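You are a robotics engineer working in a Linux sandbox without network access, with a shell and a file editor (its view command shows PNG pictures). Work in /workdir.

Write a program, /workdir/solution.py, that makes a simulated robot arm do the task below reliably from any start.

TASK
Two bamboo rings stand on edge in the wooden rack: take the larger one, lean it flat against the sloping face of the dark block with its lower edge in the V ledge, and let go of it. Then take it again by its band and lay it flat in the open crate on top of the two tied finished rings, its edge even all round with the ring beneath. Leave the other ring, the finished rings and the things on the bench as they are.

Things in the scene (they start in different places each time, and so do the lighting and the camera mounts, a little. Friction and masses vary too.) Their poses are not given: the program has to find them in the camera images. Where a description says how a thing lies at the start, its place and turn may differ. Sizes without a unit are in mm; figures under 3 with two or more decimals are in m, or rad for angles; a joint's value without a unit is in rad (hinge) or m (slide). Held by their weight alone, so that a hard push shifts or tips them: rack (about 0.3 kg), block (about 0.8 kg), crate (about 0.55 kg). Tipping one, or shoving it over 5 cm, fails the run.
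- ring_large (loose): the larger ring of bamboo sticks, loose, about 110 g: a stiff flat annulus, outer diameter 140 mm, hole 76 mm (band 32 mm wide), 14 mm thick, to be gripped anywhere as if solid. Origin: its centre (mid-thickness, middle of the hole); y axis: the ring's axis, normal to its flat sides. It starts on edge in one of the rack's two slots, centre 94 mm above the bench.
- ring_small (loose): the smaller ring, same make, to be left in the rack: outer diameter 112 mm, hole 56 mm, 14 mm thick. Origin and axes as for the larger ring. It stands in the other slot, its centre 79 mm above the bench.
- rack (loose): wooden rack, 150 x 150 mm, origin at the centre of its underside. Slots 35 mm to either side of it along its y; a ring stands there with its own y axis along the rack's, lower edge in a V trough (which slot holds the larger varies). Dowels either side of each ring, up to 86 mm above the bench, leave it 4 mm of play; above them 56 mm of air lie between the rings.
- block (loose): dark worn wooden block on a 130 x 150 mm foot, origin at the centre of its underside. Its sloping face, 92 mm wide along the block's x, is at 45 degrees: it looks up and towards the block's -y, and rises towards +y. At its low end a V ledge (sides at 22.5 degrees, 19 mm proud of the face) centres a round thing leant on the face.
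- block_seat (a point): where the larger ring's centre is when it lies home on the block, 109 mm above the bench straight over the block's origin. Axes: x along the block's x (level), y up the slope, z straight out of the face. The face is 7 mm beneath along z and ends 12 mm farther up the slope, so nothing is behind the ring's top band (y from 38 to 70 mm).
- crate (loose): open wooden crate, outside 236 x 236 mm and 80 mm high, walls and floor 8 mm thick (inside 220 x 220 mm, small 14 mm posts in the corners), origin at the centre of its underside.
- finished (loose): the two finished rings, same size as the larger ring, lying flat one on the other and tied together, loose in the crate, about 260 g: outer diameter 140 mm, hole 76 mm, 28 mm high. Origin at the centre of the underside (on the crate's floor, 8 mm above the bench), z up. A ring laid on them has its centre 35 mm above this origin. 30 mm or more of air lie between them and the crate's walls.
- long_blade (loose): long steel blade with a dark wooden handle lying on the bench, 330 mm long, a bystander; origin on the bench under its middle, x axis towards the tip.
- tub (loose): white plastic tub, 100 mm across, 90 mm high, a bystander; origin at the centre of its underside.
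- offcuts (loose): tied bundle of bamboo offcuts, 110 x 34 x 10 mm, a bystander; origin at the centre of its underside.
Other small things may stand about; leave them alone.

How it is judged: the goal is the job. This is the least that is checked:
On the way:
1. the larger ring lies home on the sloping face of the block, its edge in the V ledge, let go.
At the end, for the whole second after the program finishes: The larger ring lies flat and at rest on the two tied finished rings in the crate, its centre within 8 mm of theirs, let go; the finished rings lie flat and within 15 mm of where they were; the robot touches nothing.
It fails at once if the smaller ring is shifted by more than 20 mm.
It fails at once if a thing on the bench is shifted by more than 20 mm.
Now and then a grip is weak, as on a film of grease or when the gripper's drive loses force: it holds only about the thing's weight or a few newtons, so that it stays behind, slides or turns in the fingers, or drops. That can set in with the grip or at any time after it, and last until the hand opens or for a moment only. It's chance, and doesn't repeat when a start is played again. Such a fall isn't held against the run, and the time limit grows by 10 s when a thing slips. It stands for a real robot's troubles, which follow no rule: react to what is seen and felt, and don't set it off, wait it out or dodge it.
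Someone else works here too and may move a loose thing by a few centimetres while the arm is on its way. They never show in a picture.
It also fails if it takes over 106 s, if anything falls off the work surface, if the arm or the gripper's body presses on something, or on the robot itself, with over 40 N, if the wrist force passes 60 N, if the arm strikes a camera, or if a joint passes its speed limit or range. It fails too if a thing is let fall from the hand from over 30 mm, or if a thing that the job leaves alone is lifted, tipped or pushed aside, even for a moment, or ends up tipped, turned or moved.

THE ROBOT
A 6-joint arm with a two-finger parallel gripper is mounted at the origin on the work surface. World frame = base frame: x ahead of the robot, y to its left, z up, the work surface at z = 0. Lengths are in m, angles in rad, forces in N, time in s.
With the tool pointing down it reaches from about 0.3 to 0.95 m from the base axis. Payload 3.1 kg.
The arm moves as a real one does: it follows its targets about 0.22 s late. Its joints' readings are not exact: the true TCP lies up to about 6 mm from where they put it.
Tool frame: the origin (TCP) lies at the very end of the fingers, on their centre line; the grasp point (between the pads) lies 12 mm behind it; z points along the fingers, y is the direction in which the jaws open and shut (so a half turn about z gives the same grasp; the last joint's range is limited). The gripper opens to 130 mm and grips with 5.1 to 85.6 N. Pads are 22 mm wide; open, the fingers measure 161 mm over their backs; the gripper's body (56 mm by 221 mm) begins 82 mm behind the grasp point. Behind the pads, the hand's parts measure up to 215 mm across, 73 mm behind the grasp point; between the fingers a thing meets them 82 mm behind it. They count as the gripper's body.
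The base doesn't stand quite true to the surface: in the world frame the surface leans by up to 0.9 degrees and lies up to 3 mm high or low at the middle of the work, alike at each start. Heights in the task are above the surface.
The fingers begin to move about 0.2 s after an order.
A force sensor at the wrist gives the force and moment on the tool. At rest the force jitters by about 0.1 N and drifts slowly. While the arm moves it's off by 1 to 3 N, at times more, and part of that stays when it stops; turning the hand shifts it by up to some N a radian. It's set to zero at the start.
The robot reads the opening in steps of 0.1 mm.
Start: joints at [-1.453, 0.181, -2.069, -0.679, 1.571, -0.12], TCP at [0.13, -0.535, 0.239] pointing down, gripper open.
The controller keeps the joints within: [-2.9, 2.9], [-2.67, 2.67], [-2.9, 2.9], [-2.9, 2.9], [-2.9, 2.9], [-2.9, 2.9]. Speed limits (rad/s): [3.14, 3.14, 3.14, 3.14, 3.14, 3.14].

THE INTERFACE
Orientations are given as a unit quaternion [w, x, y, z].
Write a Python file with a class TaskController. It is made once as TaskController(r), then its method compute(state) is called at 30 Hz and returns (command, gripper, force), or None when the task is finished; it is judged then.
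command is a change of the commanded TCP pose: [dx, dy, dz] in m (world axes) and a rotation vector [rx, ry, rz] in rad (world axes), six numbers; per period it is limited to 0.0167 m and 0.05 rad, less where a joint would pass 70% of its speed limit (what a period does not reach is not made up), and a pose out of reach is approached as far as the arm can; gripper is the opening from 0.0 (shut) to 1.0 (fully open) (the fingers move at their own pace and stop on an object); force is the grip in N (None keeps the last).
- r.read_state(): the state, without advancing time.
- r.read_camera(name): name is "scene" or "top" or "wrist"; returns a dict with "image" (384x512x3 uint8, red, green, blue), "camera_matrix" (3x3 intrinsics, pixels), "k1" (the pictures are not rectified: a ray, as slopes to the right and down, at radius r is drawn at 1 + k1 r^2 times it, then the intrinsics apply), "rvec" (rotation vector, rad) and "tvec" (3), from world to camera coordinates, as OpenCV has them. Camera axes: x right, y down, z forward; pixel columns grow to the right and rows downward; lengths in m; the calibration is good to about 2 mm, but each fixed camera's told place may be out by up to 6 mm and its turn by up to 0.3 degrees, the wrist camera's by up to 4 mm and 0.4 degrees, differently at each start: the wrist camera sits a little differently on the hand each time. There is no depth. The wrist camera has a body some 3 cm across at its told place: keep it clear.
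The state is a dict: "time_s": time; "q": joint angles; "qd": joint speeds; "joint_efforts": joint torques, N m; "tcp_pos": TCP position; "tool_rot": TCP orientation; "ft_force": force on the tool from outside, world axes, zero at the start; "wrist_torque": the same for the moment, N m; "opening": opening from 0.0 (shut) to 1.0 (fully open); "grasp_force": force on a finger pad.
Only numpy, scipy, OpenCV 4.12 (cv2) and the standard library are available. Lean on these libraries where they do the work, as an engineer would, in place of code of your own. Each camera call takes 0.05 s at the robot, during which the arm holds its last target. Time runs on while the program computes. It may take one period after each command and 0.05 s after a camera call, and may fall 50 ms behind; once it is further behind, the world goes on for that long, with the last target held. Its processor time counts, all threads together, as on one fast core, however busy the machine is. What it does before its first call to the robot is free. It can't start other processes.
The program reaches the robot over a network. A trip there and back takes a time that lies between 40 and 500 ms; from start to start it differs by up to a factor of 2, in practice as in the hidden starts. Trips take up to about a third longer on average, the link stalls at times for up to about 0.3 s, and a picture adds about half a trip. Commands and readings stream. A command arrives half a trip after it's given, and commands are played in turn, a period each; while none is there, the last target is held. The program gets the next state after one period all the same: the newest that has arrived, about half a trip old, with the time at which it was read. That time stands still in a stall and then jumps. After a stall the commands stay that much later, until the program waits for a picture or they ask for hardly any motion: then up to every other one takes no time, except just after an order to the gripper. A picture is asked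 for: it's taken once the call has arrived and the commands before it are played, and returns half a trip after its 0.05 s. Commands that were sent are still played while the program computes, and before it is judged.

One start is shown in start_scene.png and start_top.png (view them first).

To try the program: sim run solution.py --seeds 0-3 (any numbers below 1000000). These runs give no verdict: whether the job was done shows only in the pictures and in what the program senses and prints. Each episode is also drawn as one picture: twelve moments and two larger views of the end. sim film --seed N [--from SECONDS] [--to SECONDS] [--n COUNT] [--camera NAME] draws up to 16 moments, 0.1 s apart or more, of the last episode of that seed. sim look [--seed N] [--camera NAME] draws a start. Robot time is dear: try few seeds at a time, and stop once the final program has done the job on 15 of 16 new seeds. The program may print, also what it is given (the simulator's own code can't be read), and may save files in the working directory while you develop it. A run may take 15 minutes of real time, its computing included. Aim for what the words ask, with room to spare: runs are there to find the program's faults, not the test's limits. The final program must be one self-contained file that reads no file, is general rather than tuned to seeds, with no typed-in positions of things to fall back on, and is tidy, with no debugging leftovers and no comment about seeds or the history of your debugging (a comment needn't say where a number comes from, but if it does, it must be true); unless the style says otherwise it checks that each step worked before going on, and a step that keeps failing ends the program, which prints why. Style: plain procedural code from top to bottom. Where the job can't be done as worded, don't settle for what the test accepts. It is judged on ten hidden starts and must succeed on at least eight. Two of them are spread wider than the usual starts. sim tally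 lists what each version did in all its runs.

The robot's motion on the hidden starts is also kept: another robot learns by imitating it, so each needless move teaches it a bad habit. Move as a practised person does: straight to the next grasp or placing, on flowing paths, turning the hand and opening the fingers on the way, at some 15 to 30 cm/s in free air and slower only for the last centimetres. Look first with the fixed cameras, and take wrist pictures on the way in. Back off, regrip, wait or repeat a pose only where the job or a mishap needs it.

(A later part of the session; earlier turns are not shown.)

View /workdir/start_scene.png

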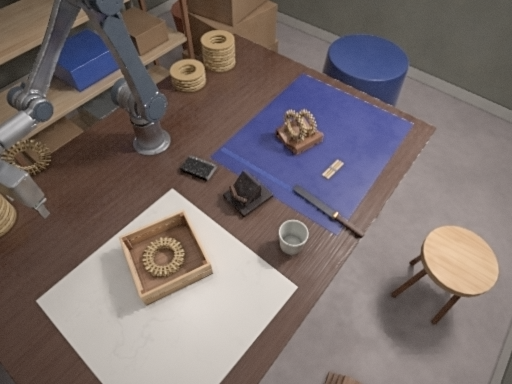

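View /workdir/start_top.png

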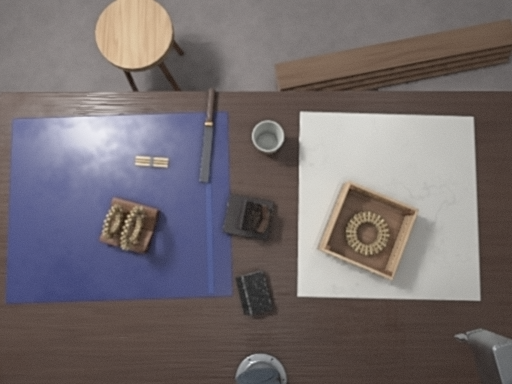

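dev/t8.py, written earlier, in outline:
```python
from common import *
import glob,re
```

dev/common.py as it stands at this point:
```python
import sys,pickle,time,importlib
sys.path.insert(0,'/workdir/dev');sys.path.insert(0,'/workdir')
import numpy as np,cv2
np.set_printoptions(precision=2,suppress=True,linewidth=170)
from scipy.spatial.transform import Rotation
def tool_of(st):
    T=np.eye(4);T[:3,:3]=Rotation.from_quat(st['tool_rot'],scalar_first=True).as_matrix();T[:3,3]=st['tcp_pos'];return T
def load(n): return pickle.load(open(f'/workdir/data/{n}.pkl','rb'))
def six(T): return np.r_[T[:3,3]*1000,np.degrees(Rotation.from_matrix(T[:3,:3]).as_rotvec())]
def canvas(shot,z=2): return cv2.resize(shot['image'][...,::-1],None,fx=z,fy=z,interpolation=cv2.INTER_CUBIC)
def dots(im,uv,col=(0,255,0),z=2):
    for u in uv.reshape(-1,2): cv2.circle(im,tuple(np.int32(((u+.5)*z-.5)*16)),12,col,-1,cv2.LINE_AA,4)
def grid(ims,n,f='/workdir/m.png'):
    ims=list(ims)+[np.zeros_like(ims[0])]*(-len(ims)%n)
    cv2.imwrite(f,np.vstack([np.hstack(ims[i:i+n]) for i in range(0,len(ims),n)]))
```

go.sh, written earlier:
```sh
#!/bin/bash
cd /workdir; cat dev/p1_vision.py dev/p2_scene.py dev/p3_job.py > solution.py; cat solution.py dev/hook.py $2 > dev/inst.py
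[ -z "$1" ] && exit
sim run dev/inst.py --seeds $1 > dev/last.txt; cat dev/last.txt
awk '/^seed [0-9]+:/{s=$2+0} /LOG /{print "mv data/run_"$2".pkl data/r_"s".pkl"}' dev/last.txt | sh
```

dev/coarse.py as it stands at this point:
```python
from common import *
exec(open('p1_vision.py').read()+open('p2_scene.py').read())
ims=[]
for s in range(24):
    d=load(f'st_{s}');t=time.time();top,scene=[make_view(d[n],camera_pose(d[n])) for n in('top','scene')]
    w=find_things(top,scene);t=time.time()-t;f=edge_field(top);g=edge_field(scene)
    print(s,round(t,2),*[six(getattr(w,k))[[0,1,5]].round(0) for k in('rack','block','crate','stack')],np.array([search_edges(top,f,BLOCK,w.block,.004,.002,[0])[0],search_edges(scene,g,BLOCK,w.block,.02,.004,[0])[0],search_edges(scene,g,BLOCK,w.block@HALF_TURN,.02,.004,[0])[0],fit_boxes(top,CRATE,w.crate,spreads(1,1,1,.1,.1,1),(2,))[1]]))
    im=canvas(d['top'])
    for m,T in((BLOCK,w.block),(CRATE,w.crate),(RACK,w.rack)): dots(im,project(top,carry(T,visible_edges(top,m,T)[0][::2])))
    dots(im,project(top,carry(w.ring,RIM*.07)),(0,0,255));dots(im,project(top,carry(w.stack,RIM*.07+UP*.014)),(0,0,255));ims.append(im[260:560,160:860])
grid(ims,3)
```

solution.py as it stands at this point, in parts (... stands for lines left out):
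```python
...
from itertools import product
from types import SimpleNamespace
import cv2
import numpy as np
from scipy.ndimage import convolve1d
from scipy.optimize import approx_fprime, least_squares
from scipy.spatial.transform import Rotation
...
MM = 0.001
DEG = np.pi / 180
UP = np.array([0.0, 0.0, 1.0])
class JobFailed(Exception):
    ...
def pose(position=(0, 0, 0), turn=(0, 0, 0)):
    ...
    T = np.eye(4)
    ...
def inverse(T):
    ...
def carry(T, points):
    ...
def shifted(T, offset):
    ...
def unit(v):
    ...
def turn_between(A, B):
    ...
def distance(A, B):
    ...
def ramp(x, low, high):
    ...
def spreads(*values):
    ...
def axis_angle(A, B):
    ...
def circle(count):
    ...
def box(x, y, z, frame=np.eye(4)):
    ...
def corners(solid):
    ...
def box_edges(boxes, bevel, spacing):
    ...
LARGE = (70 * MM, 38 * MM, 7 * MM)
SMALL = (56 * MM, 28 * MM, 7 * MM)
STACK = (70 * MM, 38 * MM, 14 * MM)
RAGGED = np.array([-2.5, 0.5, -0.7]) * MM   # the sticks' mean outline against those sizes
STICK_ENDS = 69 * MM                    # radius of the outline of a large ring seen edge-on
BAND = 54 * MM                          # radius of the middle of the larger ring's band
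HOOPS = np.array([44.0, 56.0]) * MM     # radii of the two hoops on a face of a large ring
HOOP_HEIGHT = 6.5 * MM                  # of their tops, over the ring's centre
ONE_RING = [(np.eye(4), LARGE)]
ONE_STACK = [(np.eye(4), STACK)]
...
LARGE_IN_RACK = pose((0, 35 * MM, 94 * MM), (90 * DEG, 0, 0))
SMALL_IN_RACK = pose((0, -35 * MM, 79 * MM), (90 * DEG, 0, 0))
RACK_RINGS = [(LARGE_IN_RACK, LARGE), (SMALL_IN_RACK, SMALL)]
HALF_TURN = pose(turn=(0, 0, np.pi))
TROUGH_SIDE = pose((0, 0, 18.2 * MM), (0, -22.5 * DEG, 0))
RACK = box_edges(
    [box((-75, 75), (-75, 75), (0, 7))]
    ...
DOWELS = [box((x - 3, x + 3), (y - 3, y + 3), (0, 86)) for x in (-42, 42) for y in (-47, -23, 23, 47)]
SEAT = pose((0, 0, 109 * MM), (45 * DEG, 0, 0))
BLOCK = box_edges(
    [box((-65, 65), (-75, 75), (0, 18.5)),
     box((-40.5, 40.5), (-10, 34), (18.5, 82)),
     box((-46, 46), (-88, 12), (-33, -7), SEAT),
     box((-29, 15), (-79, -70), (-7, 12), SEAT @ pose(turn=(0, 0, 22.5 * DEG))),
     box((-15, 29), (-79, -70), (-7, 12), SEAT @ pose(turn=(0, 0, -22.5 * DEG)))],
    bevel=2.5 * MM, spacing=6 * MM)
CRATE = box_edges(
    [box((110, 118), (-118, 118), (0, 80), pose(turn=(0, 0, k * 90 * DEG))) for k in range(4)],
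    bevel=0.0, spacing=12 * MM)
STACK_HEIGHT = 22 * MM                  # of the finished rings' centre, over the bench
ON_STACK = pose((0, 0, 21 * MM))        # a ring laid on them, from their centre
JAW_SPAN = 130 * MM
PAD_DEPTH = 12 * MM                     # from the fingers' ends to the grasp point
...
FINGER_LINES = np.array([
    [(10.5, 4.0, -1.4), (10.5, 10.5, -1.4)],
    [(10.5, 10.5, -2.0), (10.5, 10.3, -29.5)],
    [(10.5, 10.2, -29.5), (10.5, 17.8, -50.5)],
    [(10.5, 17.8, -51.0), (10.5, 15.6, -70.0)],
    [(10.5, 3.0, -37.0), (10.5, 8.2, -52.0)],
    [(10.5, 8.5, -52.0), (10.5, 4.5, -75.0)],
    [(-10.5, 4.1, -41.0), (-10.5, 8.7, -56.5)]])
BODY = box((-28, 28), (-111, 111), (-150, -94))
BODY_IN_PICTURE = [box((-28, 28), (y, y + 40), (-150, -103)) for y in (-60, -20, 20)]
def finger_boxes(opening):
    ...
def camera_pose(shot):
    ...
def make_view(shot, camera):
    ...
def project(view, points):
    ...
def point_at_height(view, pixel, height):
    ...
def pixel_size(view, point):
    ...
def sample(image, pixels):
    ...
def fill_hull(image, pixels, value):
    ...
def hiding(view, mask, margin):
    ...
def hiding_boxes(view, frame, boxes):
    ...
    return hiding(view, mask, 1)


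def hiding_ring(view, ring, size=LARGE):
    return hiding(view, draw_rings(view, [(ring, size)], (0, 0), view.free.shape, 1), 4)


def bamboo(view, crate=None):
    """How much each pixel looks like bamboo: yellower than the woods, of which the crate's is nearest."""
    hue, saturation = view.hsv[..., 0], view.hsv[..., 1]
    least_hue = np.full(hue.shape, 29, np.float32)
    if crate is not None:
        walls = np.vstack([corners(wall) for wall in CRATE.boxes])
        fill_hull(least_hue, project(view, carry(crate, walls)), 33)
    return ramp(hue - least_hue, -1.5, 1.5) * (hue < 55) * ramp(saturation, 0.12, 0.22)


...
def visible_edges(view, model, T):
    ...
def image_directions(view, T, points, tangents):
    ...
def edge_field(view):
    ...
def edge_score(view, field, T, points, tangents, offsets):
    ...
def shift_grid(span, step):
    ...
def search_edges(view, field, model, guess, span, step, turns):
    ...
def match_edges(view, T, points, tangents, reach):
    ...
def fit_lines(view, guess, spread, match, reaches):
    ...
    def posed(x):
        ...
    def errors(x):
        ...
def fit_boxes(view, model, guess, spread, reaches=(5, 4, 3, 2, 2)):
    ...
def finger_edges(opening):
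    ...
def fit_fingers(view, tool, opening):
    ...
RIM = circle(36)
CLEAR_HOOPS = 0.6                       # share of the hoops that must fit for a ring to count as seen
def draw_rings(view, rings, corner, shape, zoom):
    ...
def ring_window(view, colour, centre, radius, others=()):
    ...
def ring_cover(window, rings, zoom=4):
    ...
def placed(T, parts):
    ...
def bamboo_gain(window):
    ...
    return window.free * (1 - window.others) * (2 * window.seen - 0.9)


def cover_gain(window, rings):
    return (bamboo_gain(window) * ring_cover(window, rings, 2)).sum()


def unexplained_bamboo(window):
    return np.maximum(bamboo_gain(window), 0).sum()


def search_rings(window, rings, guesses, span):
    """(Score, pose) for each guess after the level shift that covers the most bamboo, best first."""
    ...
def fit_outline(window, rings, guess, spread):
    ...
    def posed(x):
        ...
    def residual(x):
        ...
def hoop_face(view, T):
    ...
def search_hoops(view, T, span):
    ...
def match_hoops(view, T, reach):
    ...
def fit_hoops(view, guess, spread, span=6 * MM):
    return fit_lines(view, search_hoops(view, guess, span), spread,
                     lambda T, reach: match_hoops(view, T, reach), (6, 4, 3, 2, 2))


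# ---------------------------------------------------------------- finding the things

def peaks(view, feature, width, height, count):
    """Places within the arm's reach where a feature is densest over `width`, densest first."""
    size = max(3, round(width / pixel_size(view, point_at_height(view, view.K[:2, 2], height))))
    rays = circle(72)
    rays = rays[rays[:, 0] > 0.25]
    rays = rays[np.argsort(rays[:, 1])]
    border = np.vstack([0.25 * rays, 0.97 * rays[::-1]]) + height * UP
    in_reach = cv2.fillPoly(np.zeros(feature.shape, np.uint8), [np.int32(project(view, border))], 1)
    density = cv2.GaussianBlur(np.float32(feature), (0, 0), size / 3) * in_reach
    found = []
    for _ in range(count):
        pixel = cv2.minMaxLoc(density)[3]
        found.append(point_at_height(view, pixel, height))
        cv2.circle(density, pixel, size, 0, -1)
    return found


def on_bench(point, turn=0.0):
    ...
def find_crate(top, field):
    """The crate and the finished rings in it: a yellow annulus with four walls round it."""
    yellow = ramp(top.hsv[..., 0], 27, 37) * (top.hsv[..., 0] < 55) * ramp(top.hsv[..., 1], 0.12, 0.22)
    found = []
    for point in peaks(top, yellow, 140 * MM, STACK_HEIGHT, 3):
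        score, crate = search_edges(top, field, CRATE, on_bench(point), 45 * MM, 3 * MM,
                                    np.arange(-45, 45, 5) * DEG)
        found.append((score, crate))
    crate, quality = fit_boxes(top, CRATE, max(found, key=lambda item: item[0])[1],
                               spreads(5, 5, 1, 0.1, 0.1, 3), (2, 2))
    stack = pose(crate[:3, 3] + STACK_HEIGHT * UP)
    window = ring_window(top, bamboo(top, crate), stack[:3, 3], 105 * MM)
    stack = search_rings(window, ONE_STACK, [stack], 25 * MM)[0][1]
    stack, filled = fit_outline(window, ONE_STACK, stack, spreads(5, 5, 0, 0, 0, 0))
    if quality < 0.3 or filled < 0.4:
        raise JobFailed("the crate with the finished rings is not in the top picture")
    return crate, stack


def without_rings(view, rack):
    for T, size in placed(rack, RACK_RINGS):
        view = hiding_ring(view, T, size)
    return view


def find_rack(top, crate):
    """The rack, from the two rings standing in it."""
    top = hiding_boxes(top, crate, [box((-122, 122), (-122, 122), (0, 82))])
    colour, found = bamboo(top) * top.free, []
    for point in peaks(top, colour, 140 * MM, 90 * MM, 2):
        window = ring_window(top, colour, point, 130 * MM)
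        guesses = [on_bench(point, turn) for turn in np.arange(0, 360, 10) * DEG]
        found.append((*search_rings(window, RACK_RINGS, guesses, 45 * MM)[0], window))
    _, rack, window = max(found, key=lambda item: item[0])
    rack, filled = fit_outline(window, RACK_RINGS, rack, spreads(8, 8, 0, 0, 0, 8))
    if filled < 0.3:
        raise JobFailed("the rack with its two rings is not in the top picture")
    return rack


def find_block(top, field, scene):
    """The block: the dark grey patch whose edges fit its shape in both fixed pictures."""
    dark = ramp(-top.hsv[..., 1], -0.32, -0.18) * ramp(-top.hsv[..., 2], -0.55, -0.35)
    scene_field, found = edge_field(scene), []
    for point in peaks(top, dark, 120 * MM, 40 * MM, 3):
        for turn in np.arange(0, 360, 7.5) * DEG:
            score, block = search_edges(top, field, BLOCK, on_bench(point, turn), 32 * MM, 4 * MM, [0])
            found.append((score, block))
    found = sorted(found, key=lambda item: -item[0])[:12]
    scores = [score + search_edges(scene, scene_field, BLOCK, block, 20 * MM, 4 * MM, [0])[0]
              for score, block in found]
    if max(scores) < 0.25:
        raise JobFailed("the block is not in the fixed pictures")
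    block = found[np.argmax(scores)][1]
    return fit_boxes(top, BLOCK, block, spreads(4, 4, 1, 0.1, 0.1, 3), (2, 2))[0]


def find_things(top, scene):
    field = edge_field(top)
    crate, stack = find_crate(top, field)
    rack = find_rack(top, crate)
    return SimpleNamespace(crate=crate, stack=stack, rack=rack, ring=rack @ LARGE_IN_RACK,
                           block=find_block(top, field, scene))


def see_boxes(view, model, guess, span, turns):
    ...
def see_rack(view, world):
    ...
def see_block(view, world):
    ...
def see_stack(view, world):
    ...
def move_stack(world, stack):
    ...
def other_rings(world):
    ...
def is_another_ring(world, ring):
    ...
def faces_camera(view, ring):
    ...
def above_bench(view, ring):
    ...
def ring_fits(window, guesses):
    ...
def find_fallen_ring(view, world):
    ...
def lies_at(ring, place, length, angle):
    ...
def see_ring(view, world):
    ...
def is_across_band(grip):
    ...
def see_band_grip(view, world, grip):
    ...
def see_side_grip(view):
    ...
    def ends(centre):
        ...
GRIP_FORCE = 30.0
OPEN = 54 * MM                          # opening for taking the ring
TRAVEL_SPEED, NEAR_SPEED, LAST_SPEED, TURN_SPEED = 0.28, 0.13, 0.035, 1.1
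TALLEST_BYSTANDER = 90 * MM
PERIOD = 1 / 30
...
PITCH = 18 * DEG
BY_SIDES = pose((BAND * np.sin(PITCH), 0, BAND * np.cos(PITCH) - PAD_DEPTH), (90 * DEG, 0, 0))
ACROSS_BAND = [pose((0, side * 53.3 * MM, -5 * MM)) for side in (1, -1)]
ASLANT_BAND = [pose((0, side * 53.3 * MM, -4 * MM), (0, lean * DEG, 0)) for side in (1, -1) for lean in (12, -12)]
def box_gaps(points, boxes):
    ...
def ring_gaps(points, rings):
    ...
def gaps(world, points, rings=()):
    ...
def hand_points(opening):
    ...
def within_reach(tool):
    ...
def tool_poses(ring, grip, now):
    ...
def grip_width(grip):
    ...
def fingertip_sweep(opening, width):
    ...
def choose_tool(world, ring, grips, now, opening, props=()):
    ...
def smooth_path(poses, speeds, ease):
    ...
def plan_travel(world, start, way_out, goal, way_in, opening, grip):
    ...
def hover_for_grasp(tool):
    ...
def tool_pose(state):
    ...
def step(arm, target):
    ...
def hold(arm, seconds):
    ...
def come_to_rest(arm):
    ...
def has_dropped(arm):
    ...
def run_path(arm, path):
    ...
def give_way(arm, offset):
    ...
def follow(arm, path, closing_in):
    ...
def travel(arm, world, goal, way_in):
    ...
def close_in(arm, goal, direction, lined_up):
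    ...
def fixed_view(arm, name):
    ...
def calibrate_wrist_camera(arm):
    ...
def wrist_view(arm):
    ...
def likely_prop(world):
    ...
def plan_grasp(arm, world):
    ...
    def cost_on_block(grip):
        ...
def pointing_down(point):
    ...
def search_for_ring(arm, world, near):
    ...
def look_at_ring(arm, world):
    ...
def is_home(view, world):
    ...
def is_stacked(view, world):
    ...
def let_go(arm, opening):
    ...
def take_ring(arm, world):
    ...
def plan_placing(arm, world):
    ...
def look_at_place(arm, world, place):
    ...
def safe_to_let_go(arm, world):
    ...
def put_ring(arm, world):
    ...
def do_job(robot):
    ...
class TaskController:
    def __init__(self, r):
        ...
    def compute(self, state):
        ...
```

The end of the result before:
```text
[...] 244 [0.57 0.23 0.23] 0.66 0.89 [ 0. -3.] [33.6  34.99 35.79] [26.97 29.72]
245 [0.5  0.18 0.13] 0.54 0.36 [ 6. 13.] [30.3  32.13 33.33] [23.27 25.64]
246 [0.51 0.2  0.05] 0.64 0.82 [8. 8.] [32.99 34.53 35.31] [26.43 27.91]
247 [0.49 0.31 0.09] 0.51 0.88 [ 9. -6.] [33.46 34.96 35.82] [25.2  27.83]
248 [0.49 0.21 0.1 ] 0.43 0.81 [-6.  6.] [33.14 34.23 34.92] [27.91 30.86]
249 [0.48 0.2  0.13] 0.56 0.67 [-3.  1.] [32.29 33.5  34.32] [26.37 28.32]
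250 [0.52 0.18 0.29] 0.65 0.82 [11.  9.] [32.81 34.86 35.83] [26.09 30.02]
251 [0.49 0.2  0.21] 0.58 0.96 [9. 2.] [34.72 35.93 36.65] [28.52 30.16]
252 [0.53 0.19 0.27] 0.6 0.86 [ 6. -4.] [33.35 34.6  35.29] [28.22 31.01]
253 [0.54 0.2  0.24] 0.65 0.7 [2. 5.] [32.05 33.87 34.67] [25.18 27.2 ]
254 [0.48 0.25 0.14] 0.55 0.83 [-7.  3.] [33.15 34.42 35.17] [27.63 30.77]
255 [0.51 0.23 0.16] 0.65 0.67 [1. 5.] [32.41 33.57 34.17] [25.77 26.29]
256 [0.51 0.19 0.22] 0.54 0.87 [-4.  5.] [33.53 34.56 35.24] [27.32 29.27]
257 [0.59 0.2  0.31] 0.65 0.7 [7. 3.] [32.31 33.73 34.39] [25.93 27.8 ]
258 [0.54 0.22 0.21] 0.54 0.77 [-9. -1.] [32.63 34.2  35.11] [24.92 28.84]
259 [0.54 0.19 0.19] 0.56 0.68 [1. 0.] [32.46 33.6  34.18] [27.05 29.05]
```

```bash
cd /workdir/dev && export OMP_NUM_THREADS=1 && cat > t9.py <<'E'
from t8 import *
def tinted(view, shift): return SimpleNamespace(**{**vars(view), "hsv": view.hsv + np.float32([shift,0,0])})
rows=[]
for s,d in views():
    top=make_view(d,camera_pose(d));field=edge_field(top)
    crate,stack=find_crate(tinted(top,1),field)
    t=hiding_boxes(top, crate, [box((-122, 122), (-122, 122), (0, 82))])
    out=[]
    for h in (0,3,6):
        colour=bamboo(tinted(t,h))*t.free
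        for k,point in enumerate(peaks(t, colour, 140 * MM, 90 * MM, 4)):
            window = ring_window(t, colour, point, 130 * MM)
            sc,rack=search_rings(window, RACK_RINGS, [on_bench(point, turn) for turn in np.arange(0, 360, 10) * DEG], 45 * MM)[0]
            cover=window.free*ring_cover(window,placed(rack,RACK_RINGS),2)
            both=(cover*window.seen).sum()
            iou=both/(cover.sum()+(window.seen*window.free).sum()-both+1)
            e=search_edges(top,field,RACK,rack,9*MM,3*MM,np.array([-5,0,5])*DEG)[0]
            rows.append([s,h,k,sc,both/(cover.sum()+10),iou,e,*six(rack)[[0,1,5]]])
np.save('../data/cands.npy',np.array(rows))
E
python3 t9.py; python3 - <<'E'
import numpy as np
np.set_printoptions(precision=2,suppress=True,linewidth=170)
R=np.load('/workdir/data/cands.npy')
for h in (0,3,6):
    T=[];F=[]
    for s in np.unique(R[:,0]):
        r=R[R[:,0]==s];g=r[(r[:,1]==3)&(r[:,7]<750)];g=g[g[:,5].argmax()]
        r=r[r[:,1]==h];ok=np.hypot(r[:,7]-g[7],r[:,8]-g[8])<40
        if ok.any(): T.append(r[ok][r[ok][:,3].argmax()])
        else: print('miss',h,s)
        F+=list(r[np.hypot(r[:,7]-g[7],r[:,8]-g[8])>80])
    T,F=np.array(T),np.array(F)
    print(h,'true  min/5%/med\n',np.percentile(T[:,2:7],[0,2,5,50,100],axis=0),'\nfalse\n',np.percentile(F[:,3:7],[50,95,100],axis=0))
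print(R[R[:,0]==115]);print(R[R[:,0]==249])
E
```

```text
0 true  min/5%/med
 [[   0.   -182.6     0.22    0.16    0.33]
 [   0.   -114.65    0.38    0.37    0.35]
 [   0.    130.47    0.5     0.48    0.36]
 [   0.    627.62    0.8     0.72    0.41]
 [   1.    881.68    0.94    0.87    0.49]] 
false
 [[-193.59    0.22    0.14    0.05]
 [ 209.69    0.53    0.34    0.18]
 [ 395.01    0.62    0.39    0.28]]
3 true  min/5%/med
 [[   0.     59.41    0.48    0.48    0.33]
 [   0.    438.93    0.65    0.62    0.34]
 [   0.    532.57    0.72    0.65    0.36]
 [   0.    784.57    0.91    0.72    0.41]
 [   2.   1032.21    0.98    0.83    0.49]] 
false
 [[ -69.61    0.36    0.2     0.04]
 [ 828.09    0.8     0.38    0.13]
 [1133.34    0.98    0.45    0.26]]
6 true  min/5%/med
 [[   0.    291.53    0.6     0.43    0.33]
 [   0.    648.5     0.8     0.46    0.34]
 [   0.    696.27    0.82    0.47    0.35]
 [   1.    866.53    0.96    0.62    0.4 ]
 [   2.   1154.87    0.98    0.8     0.48]] 
false
 [[ 784.05    0.79    0.33    0.02]
 [1159.55    0.98    0.45    0.1 ]
 [1193.77    0.99    0.55    0.25]]
[[ 115.      0.      0.   -182.6     0.22    0.16    0.36  498.81  374.98   90.  ]
 [ 115.      0.      1.   -238.63    0.2     0.19    0.    653.87  409.38   70.  ]
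 [ 115.      0.      2.   -181.83    0.24    0.1     0.14  954.25  393.03 -140.  ]
 [ 115.      0.      3.   -302.42    0.1     0.06   -0.01  619.86  335.28 -120.  ]
 [ 115.      3.      0.     59.41    0.48    0.48    0.33  502.14  371.99    0.  ]
 [ 115.      3.      1.   -237.66    0.2     0.19    0.    653.87  409.38   70.  ]
 [ 115.      3.      2.   -179.08    0.24    0.1     0.14  954.25  393.03 -140.  ]
 [ 115.      3.      3.   -232.75    0.19    0.11    0.13  525.41  322.23   70.  ]
 [ 115.      6.      0.    291.53    0.6     0.56    0.33  495.9   371.72   10.  ]
 [ 115.      6.      1.   -126.47    0.28    0.13    0.11  998.87 -153.99  160.  ]
 [ 115.      6.      2.   -149.67    0.26    0.09    0.09  981.65 -278.04  -30.  ]
 [ 115.      6.      3.   -237.52    0.2     0.19    0.    653.87  409.38   70.  ]]
[[ 249.      0.      0.    136.32    0.51    0.48    0.35  480.3   371.03  180.  ]
 [ 249.      0.      1.    223.29    0.54    0.35    0.08  954.33  393.18  -80.  ]
 [ 249.      0.      2.   -216.35    0.22    0.17    0.08  575.28  340.11 -130.  ]
 [ 249.      0.      3.   -283.23    0.13    0.1     0.26  472.48  443.06  100.  ]
 [ 249.      3.      0.    605.03    0.75    0.68    0.35  477.18  370.91  180.  ]
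 [ 249.      3.      1.    371.72    0.62    0.36    0.11  954.32  393.19  -70.  ]
 [ 249.      3.      2.   -160.08    0.28    0.19    0.08  575.28  340.12 -130.  ]
 [ 249.      3.      3.   -254.76    0.14    0.1     0.07  966.78 -216.04  150.  ]
 [ 249.      6.      0.    778.89    0.81    0.36    0.07  963.91 -238.71   40.  ]
 [ 249.      6.      1.    828.31    0.87    0.76    0.35  477.17  370.91  180.  ]
 [ 249.      6.      2.    921.94    0.83    0.35    0.09  957.41 -386.12 -140.  ]
 [ 249.      6.      3.    333.22    0.61    0.44   -0.02  957.49 -101.95  100.  ]]
```

```bash
cd /workdir/dev && export OMP_NUM_THREADS=1 && cp ../solution.py v11.py && python3 - <<'E'
s=open('p2_scene.py').read()
old=s[s.index("    stack = pose(crate[:3, 3] + STACK_HEIGHT * UP)\n"):s.index("def without_rings")]
new='''    middle = pose(crate[:3, 3] + STACK_HEIGHT * UP)
    for allowance in HUE_ALLOWANCES:
        window = ring_window(top, bamboo(top, crate, allowance), middle[:3, 3], 105 * MM)
        stack = search_rings(window, ONE_STACK, [middle], 25 * MM)[0][1]
        stack, filled = fit_outline(window, ONE_STACK, stack, spreads(5, 5, 0, 0, 0, 0))
        if quality > 0.3 and filled > 0.55:
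            return crate, stack
    raise JobFailed("the crate with the finished rings is not in the top picture")


'''
s=s.replace(old,new)
old=s[s.index("def find_rack"):s.index("def find_block")]
new='''def find_rack(top, field, crate):
    """The rack: bamboo in the shape of two standing rings, with the edges of a frame round it."""
    top = hiding_boxes(top, crate, [box((-122, 122), (-122, 122), (0, 82))])
    found = []
    for allowance in HUE_ALLOWANCES:
        colour = bamboo(top, allowance=allowance) * top.free
        for point in peaks(top, colour, 140 * MM, 90 * MM, 3):
            window = ring_window(top, colour, point, 130 * MM)
            guesses = [on_bench(point, turn) for turn in np.arange(0, 360, 10) * DEG]
            rack = search_rings(window, RACK_RINGS, guesses, 45 * MM)[0][1]
            frame = search_edges(top, field, RACK, rack, 9 * MM, 3 * MM, np.array([-5, 0, 5]) * DEG)[0]
            found.append((frame + overlap(window, placed(rack, RACK_RINGS)), rack, window))
        merit, rack, window = max(found, key=lambda item: item[0])
        if merit > 0.9:
            break
    if merit < 0.65:
        raise JobFailed("the rack with its two rings is not in the top picture")
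    return fit_outline(window, RACK_RINGS, rack, spreads(8, 8, 0, 0, 0, 8))[0]


'''
s=s.replace(old,new).replace("find_rack(top, crate)","find_rack(top, field, crate)")
s=s.replace("def peaks(view,","HUE_ALLOWANCES = (0, 3, 6)              # degrees by which shade or warm light may redden far-off bamboo\n\n\ndef peaks(view,")
open('p2_scene.py','w').write(s)
for f in('p1_vision.py','p2_scene.py'):
    s=open(f).read()
    s=s.replace("def bamboo(view, crate=None):","def bamboo(view, crate=None, allowance=0):").replace("ramp(hue - least_hue, -1.5","ramp(hue + allowance - least_hue, -1.5")
    s=s.replace("def unexplained_bamboo(window):",'''def overlap(window, rings):
    """Intersection over union of the rings' silhouette and the bamboo seen."""
    cover, seen = window.free * ring_cover(window, rings, 2), window.free * window.seen
    return (cover * seen).sum() / ((cover + seen - cover * seen).sum() + 1)


def unexplained_bamboo(window):''')
    open(f,'w').write(s)
E
./go.sh; diff v11.py ../solution.py; cat > t10.py <<'E'
from t8 import views,six,np,time,cv2,grid
import solution as N, v11 as O
same=0;n=0;ts=[];ims=[]
from common import canvas,dots
for s,d in views():
    top=N.make_view(d,N.camera_pose(d));f=N.edge_field(top);n+=1
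    t=time.time();c,st=N.find_crate(top,f);r=N.find_rack(top,f,c);ts.append(time.time()-t)
    try: c0,st0=O.find_crate(top,f);r0=O.find_rack(top,c0)
    except O.JobFailed as e: st0=r0=np.eye(4)
    if np.allclose(st,st0,atol=1e-6) and np.allclose(r,r0,atol=1e-6): same+=1
    else:
        print(s,'rack',six(r0)[[0,1,5]],six(r)[[0,1,5]],'stack',six(st0)[:2],six(st)[:2])
        im=canvas(d);dots(im,N.project(top,N.carry(r,N.visible_edges(top,N.RACK,r)[0][::2])));dots(im,N.project(top,N.carry(r@N.LARGE_IN_RACK,N.RIM*.07)),(0,0,255));dots(im,N.project(top,N.carry(st,N.RIM*.07+N.UP*.014)),(0,0,255));ims.append(im[280:580,160:860])
print(same,n,np.median(ts),max(ts));grid(ims,2)
E
python3 t10.py; cat replay.py
```

View /workdir/m.png

```text
239c239
< def bamboo(view, crate=None):
---
> def bamboo(view, crate=None, allowance=0):
246c246
<     return ramp(hue - least_hue, -1.5, 1.5) * (hue < 55) * ramp(saturation, 0.12, 0.22)
---
>     return ramp(hue + allowance - least_hue, -1.5, 1.5) * (hue < 55) * ramp(saturation, 0.12, 0.22)
426a427,432
> def overlap(window, rings):
>     """Intersection over union of the rings' silhouette and the bamboo seen."""
>     cover, seen = window.free * ring_cover(window, rings, 2), window.free * window.seen
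>     return (cover * seen).sum() / ((cover + seen - cover * seen).sum() + 1)
> 
> 
505a512,514
> HUE_ALLOWANCES = (0, 3, 6)              # degrees by which shade or warm light may redden far-off bamboo
> 
> 
537,543c546,553
<     stack = pose(crate[:3, 3] + STACK_HEIGHT * UP)
<     window = ring_window(top, bamboo(top, crate), stack[:3, 3], 105 * MM)
<     stack = search_rings(window, ONE_STACK, [stack], 25 * MM)[0][1]
<     stack, filled = fit_outline(window, ONE_STACK, stack, spreads(5, 5, 0, 0, 0, 0))
<     if quality < 0.3 or filled < 0.4:
<         raise JobFailed("the crate with the finished rings is not in the top picture")
<     return crate, stack
---
>     middle = pose(crate[:3, 3] + STACK_HEIGHT * UP)
>     for allowance in HUE_ALLOWANCES:
>         window = ring_window(top, bamboo(top, crate, allowance), middle[:3, 3], 105 * MM)
>         stack = search_rings(window, ONE_STACK, [middle], 25 * MM)[0][1]
>         stack, filled = fit_outline(window, ONE_STACK, stack, spreads(5, 5, 0, 0, 0, 0))
>         if quality > 0.3 and filled > 0.55:
>             return crate, stack
>     raise JobFailed("the crate with the finished rings is not in the top picture")
552,553c562,563
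< def find_rack(top, crate):
<     """The rack, from the two rings standing in it."""
---
> def find_rack(top, field, crate):
>     """The rack: bamboo in the shape of two standing rings, with the edges of a frame round it."""
555,562c565,577
<     colour, found = bamboo(top) * top.free, []
<     for point in peaks(top, colour, 140 * MM, 90 * MM, 2):
<         window = ring_window(top, colour, point, 130 * MM)
<         guesses = [on_bench(point, turn) for turn in np.arange(0, 360, 10) * DEG]
<         found.append((*search_rings(window, RACK_RINGS, guesses, 45 * MM)[0], window))
<     _, rack, window = max(found, key=lambda item: item[0])
<     rack, filled = fit_outline(window, RACK_RINGS, rack, spreads(8, 8, 0, 0, 0, 8))
<     if filled < 0.3:
---
>     found = []
>     for allowance in HUE_ALLOWANCES:
>         colour = bamboo(top, allowance=allowance) * top.free
>         for point in peaks(top, colour, 140 * MM, 90 * MM, 3):
>             window = ring_window(top, colour, point, 130 * MM)
>             guesses = [on_bench(point, turn) for turn in np.arange(0, 360, 10) * DEG]
>             rack = search_rings(window, RACK_RINGS, guesses, 45 * MM)[0][1]
>             frame = search_edges(top, field, RACK, rack, 9 * MM, 3 * MM, np.array([-5, 0, 5]) * DEG)[0]
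>             found.append((frame + overlap(window, placed(rack, RACK_RINGS)), rack, window))
>         merit, rack, window = max(found, key=lambda item: item[0])
>         if merit > 0.9:
>             break
>     if merit < 0.65:
564c579
<     return rack
---
>     return fit_outline(window, RACK_RINGS, rack, spreads(8, 8, 0, 0, 0, 8))[0]
587c602
<     rack = find_rack(top, crate)
---
>     rack = find_rack(top, field, crate)
100 rack [448.68 446.82 -16.38] [447.26 446.18 -10.38] stack [ 528.86 -155.78] [ 528.86 -155.78]
115 rack [0. 0. 0.] [496.28 372.44   6.74] stack [0. 0.] [ 582.93 -391.82]
224 rack [398.99 435.42  18.99] [398.62 434.14  15.74] stack [ 548.66 -179.14] [ 548.66 -179.14]
231 rack [ 464.33  420.59 -159.02] [ 466.58  421.   -159.81] stack [ 521.01 -326.35] [ 521.01 -326.35]
238 rack [464.49 278.3    0.16] [464.49 278.3    0.16] stack [ 414.04 -411.64] [ 414.45 -411.97]
245 rack [0. 0. 0.] [449.63 400.95 179.79] stack [0. 0.] [ 422.6  -358.52]
249 rack [958.32 397.85 -78.23] [ 478.27  370.25 -179.51] stack [ 602.16 -324.11] [ 602.16 -324.11]
93 100 0.4577575922012329 0.7085549831390381
from common import *
import solution as S, copy
from solution import *
fl=S.fit_lines;Q=[]
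def f2(*a,**k):
    r=fl(*a,**k);Q.append(round(float(r[1]),2));return r
S.fit_lines=f2
def calls(seed):
    L=load(f'r_{seed}');ring=None
    for name,i,pre,post,args,r,mount,told,grip,op in L['calls']:
        n,a=L['shots'][i];tool=camera_pose(a)@inverse(told)
        v=make_view(a,tool@mount if n=='wrist' else camera_pose(a));v.tool=tool
        if n=='wrist': v=hiding_boxes(v,tool,finger_boxes(op*.13)+BODY_IN_PICTURE)
        if name in('see_block','see_stack'): v=hiding_ring(v,tool@grip if grip is not None else pre.ring)
        yield name,i,v,copy.copy(pre),post,args,r
if __name__=='__main__':
  for seed in sys.argv[2:]:
    for name,i,v,w,post,args,r in calls(seed):
        if name not in sys.argv[1]: continue
        Q.clear();r2=getattr(S,name)(v,w,*args);k=name[4:]
        print(seed,i,name,(r2,six(getattr(w,k))) if hasattr(w,k) else None if r2 is None else six(r2),Q)
```

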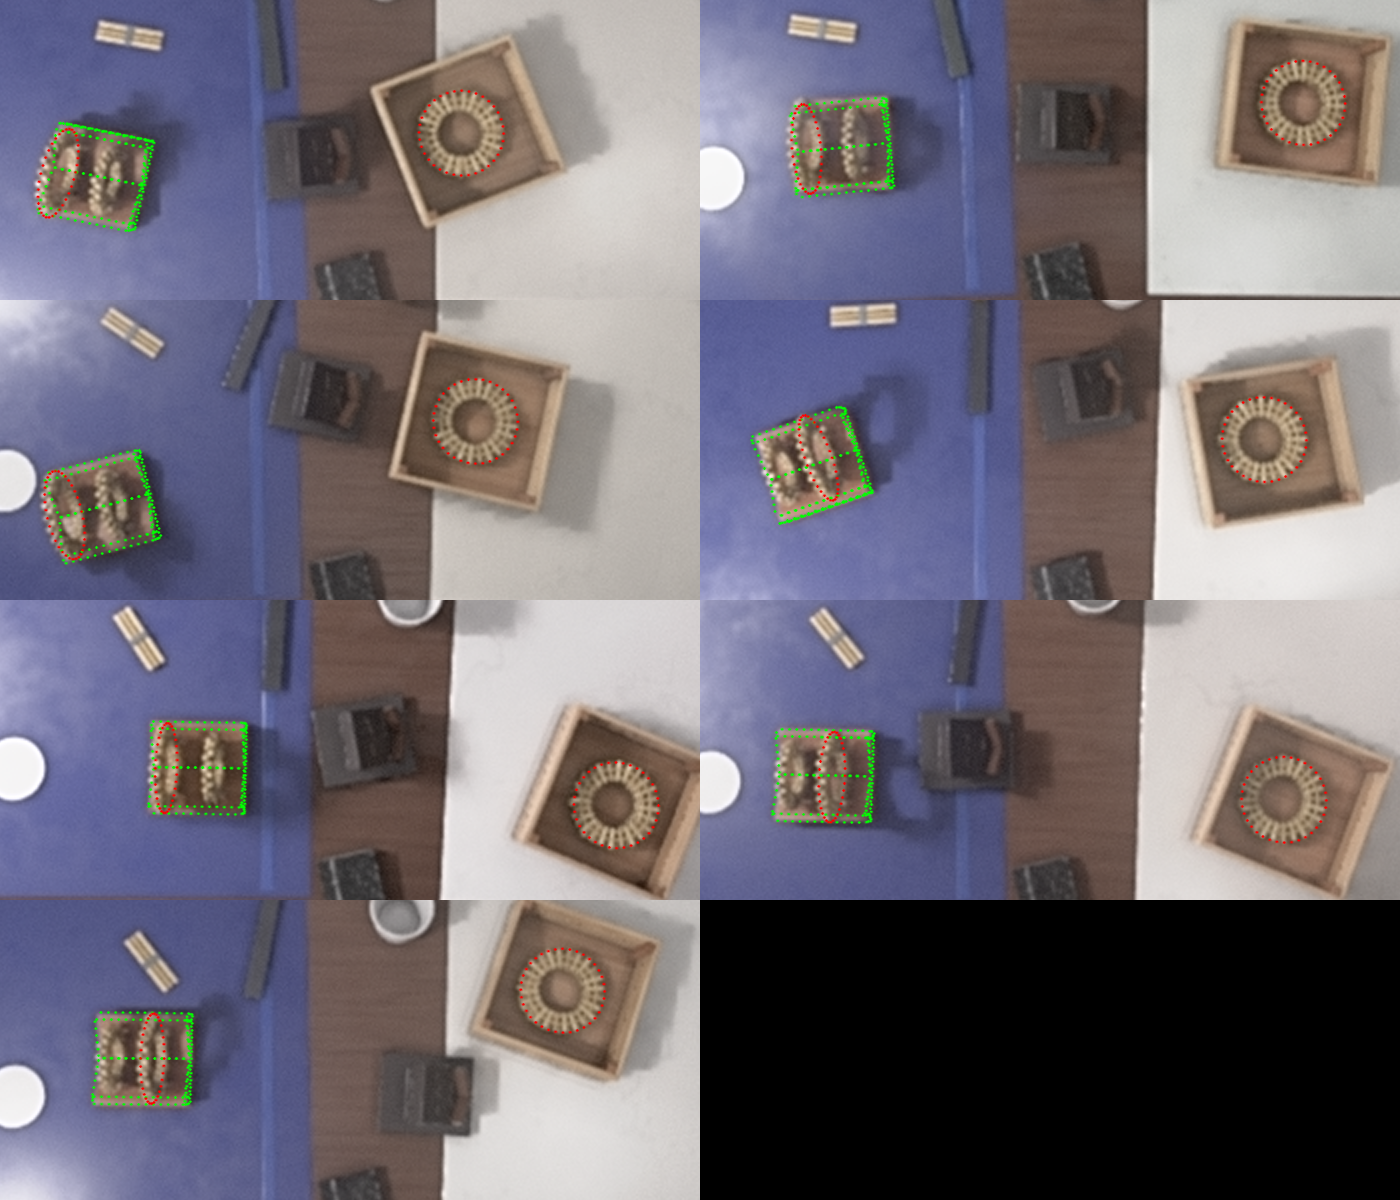

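```bash
cd /workdir && sim run solution.py --seeds 115,245,249; sim tally | tail -2
```

```text
seed 115: ran (27.64 s, 1.18 s of it while the program computed)
  peaks (forces smoothed over 0.04 s; joint_speed as a share of its limit): {'wrist_N': 5.08, 'joint_speed': 0.32}
  printed:
    The ring lies home on the block.
    The ring lies on the finished rings, 1.6 mm off their centre.
seed 245: ran (27.53 s, 1.41 s of it while the program computed)
  peaks (forces smoothed over 0.04 s; joint_speed as a share of its limit): {'wrist_N': 3.17, 'joint_speed': 0.32}; upsets: ['block was moved 32 mm at 5.7 s']
  printed:
    The ring lies home on the block.
    The ring lies on the finished rings, 1.6 mm off their centre.
seed 249: ran (26.94 s, 1.18 s of it while the program computed)
  peaks (forces smoothed over 0.04 s; joint_speed as a share of its limit): {'wrist_N': 5.57, 'joint_speed': 0.32}
  printed:
    The ring lies home on the block.
    The ring lies on the finished rings, 0.6 mm off their centre.
seed 115 drawn, picture: /workdir/pics/film_86_115.png
seed 245 drawn, picture: /workdir/pics/film_86_245.png
seed 249 drawn, picture: /workdir/pics/film_86_249.png
3 run
version 11, solution.py: 16 runs, on seeds 100-115; peak wrist force 8 N, highest fall 0 mm, largest shift of a thing to be left alone 2 mm
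version 12, solution.py as it stands: 3 runs, on seeds 115,245,249; peak wrist force 6 N, highest fall 0 mm, largest shift of a thing to be left alone 0 mm
```

View /workdir/pics/film_86_245.png

```bash
cd /workdir && awk 'length>120' solution.py; grep -niE 'seed|debug|open\(|pickle|TODO' solution.py; echo checked
```

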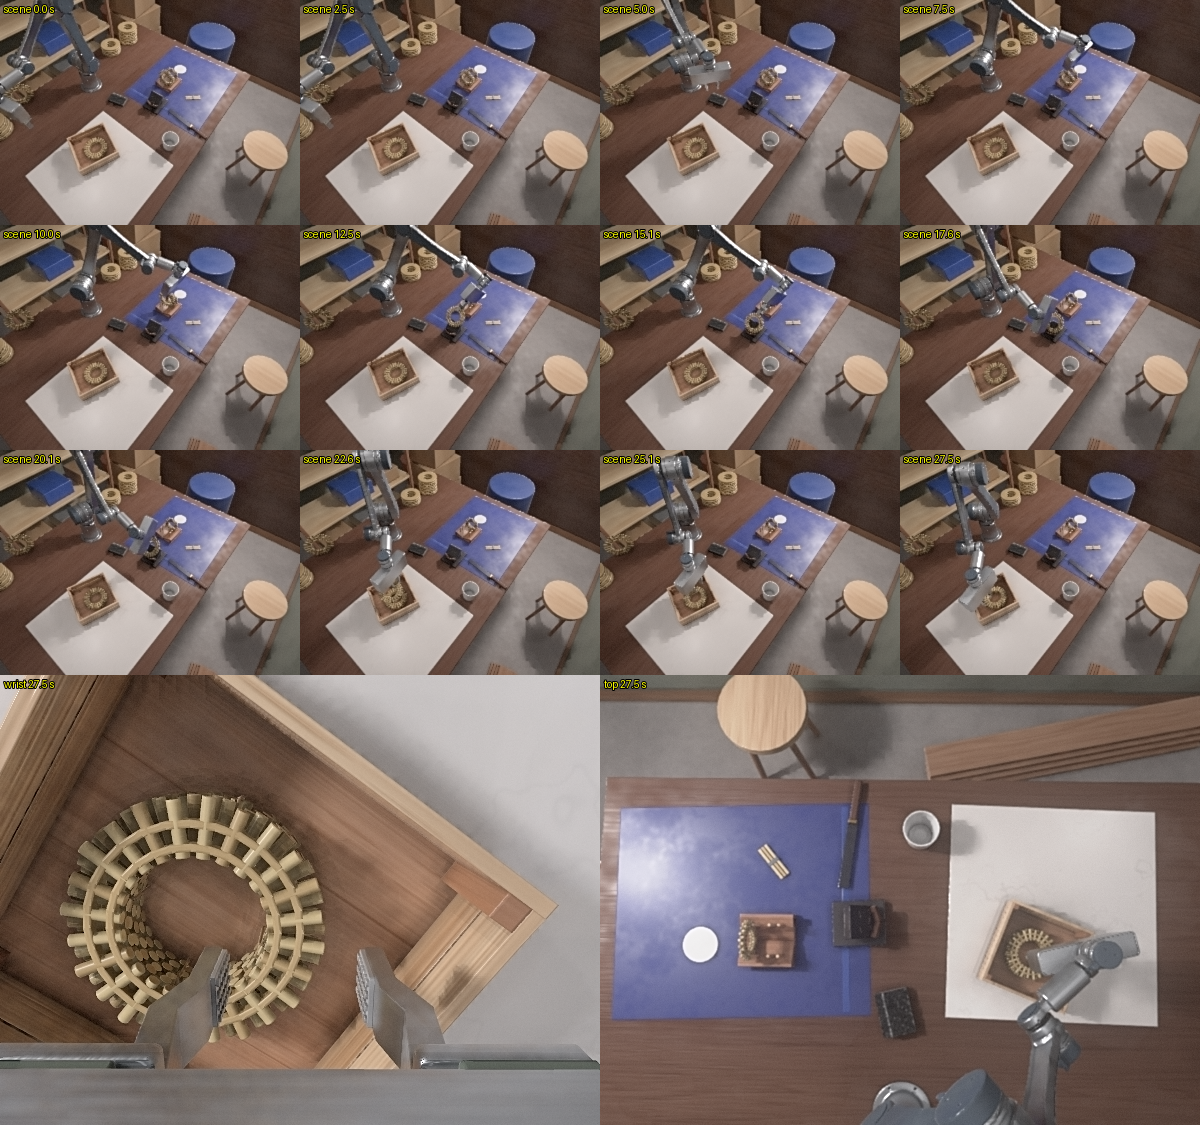

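```text
checked
```

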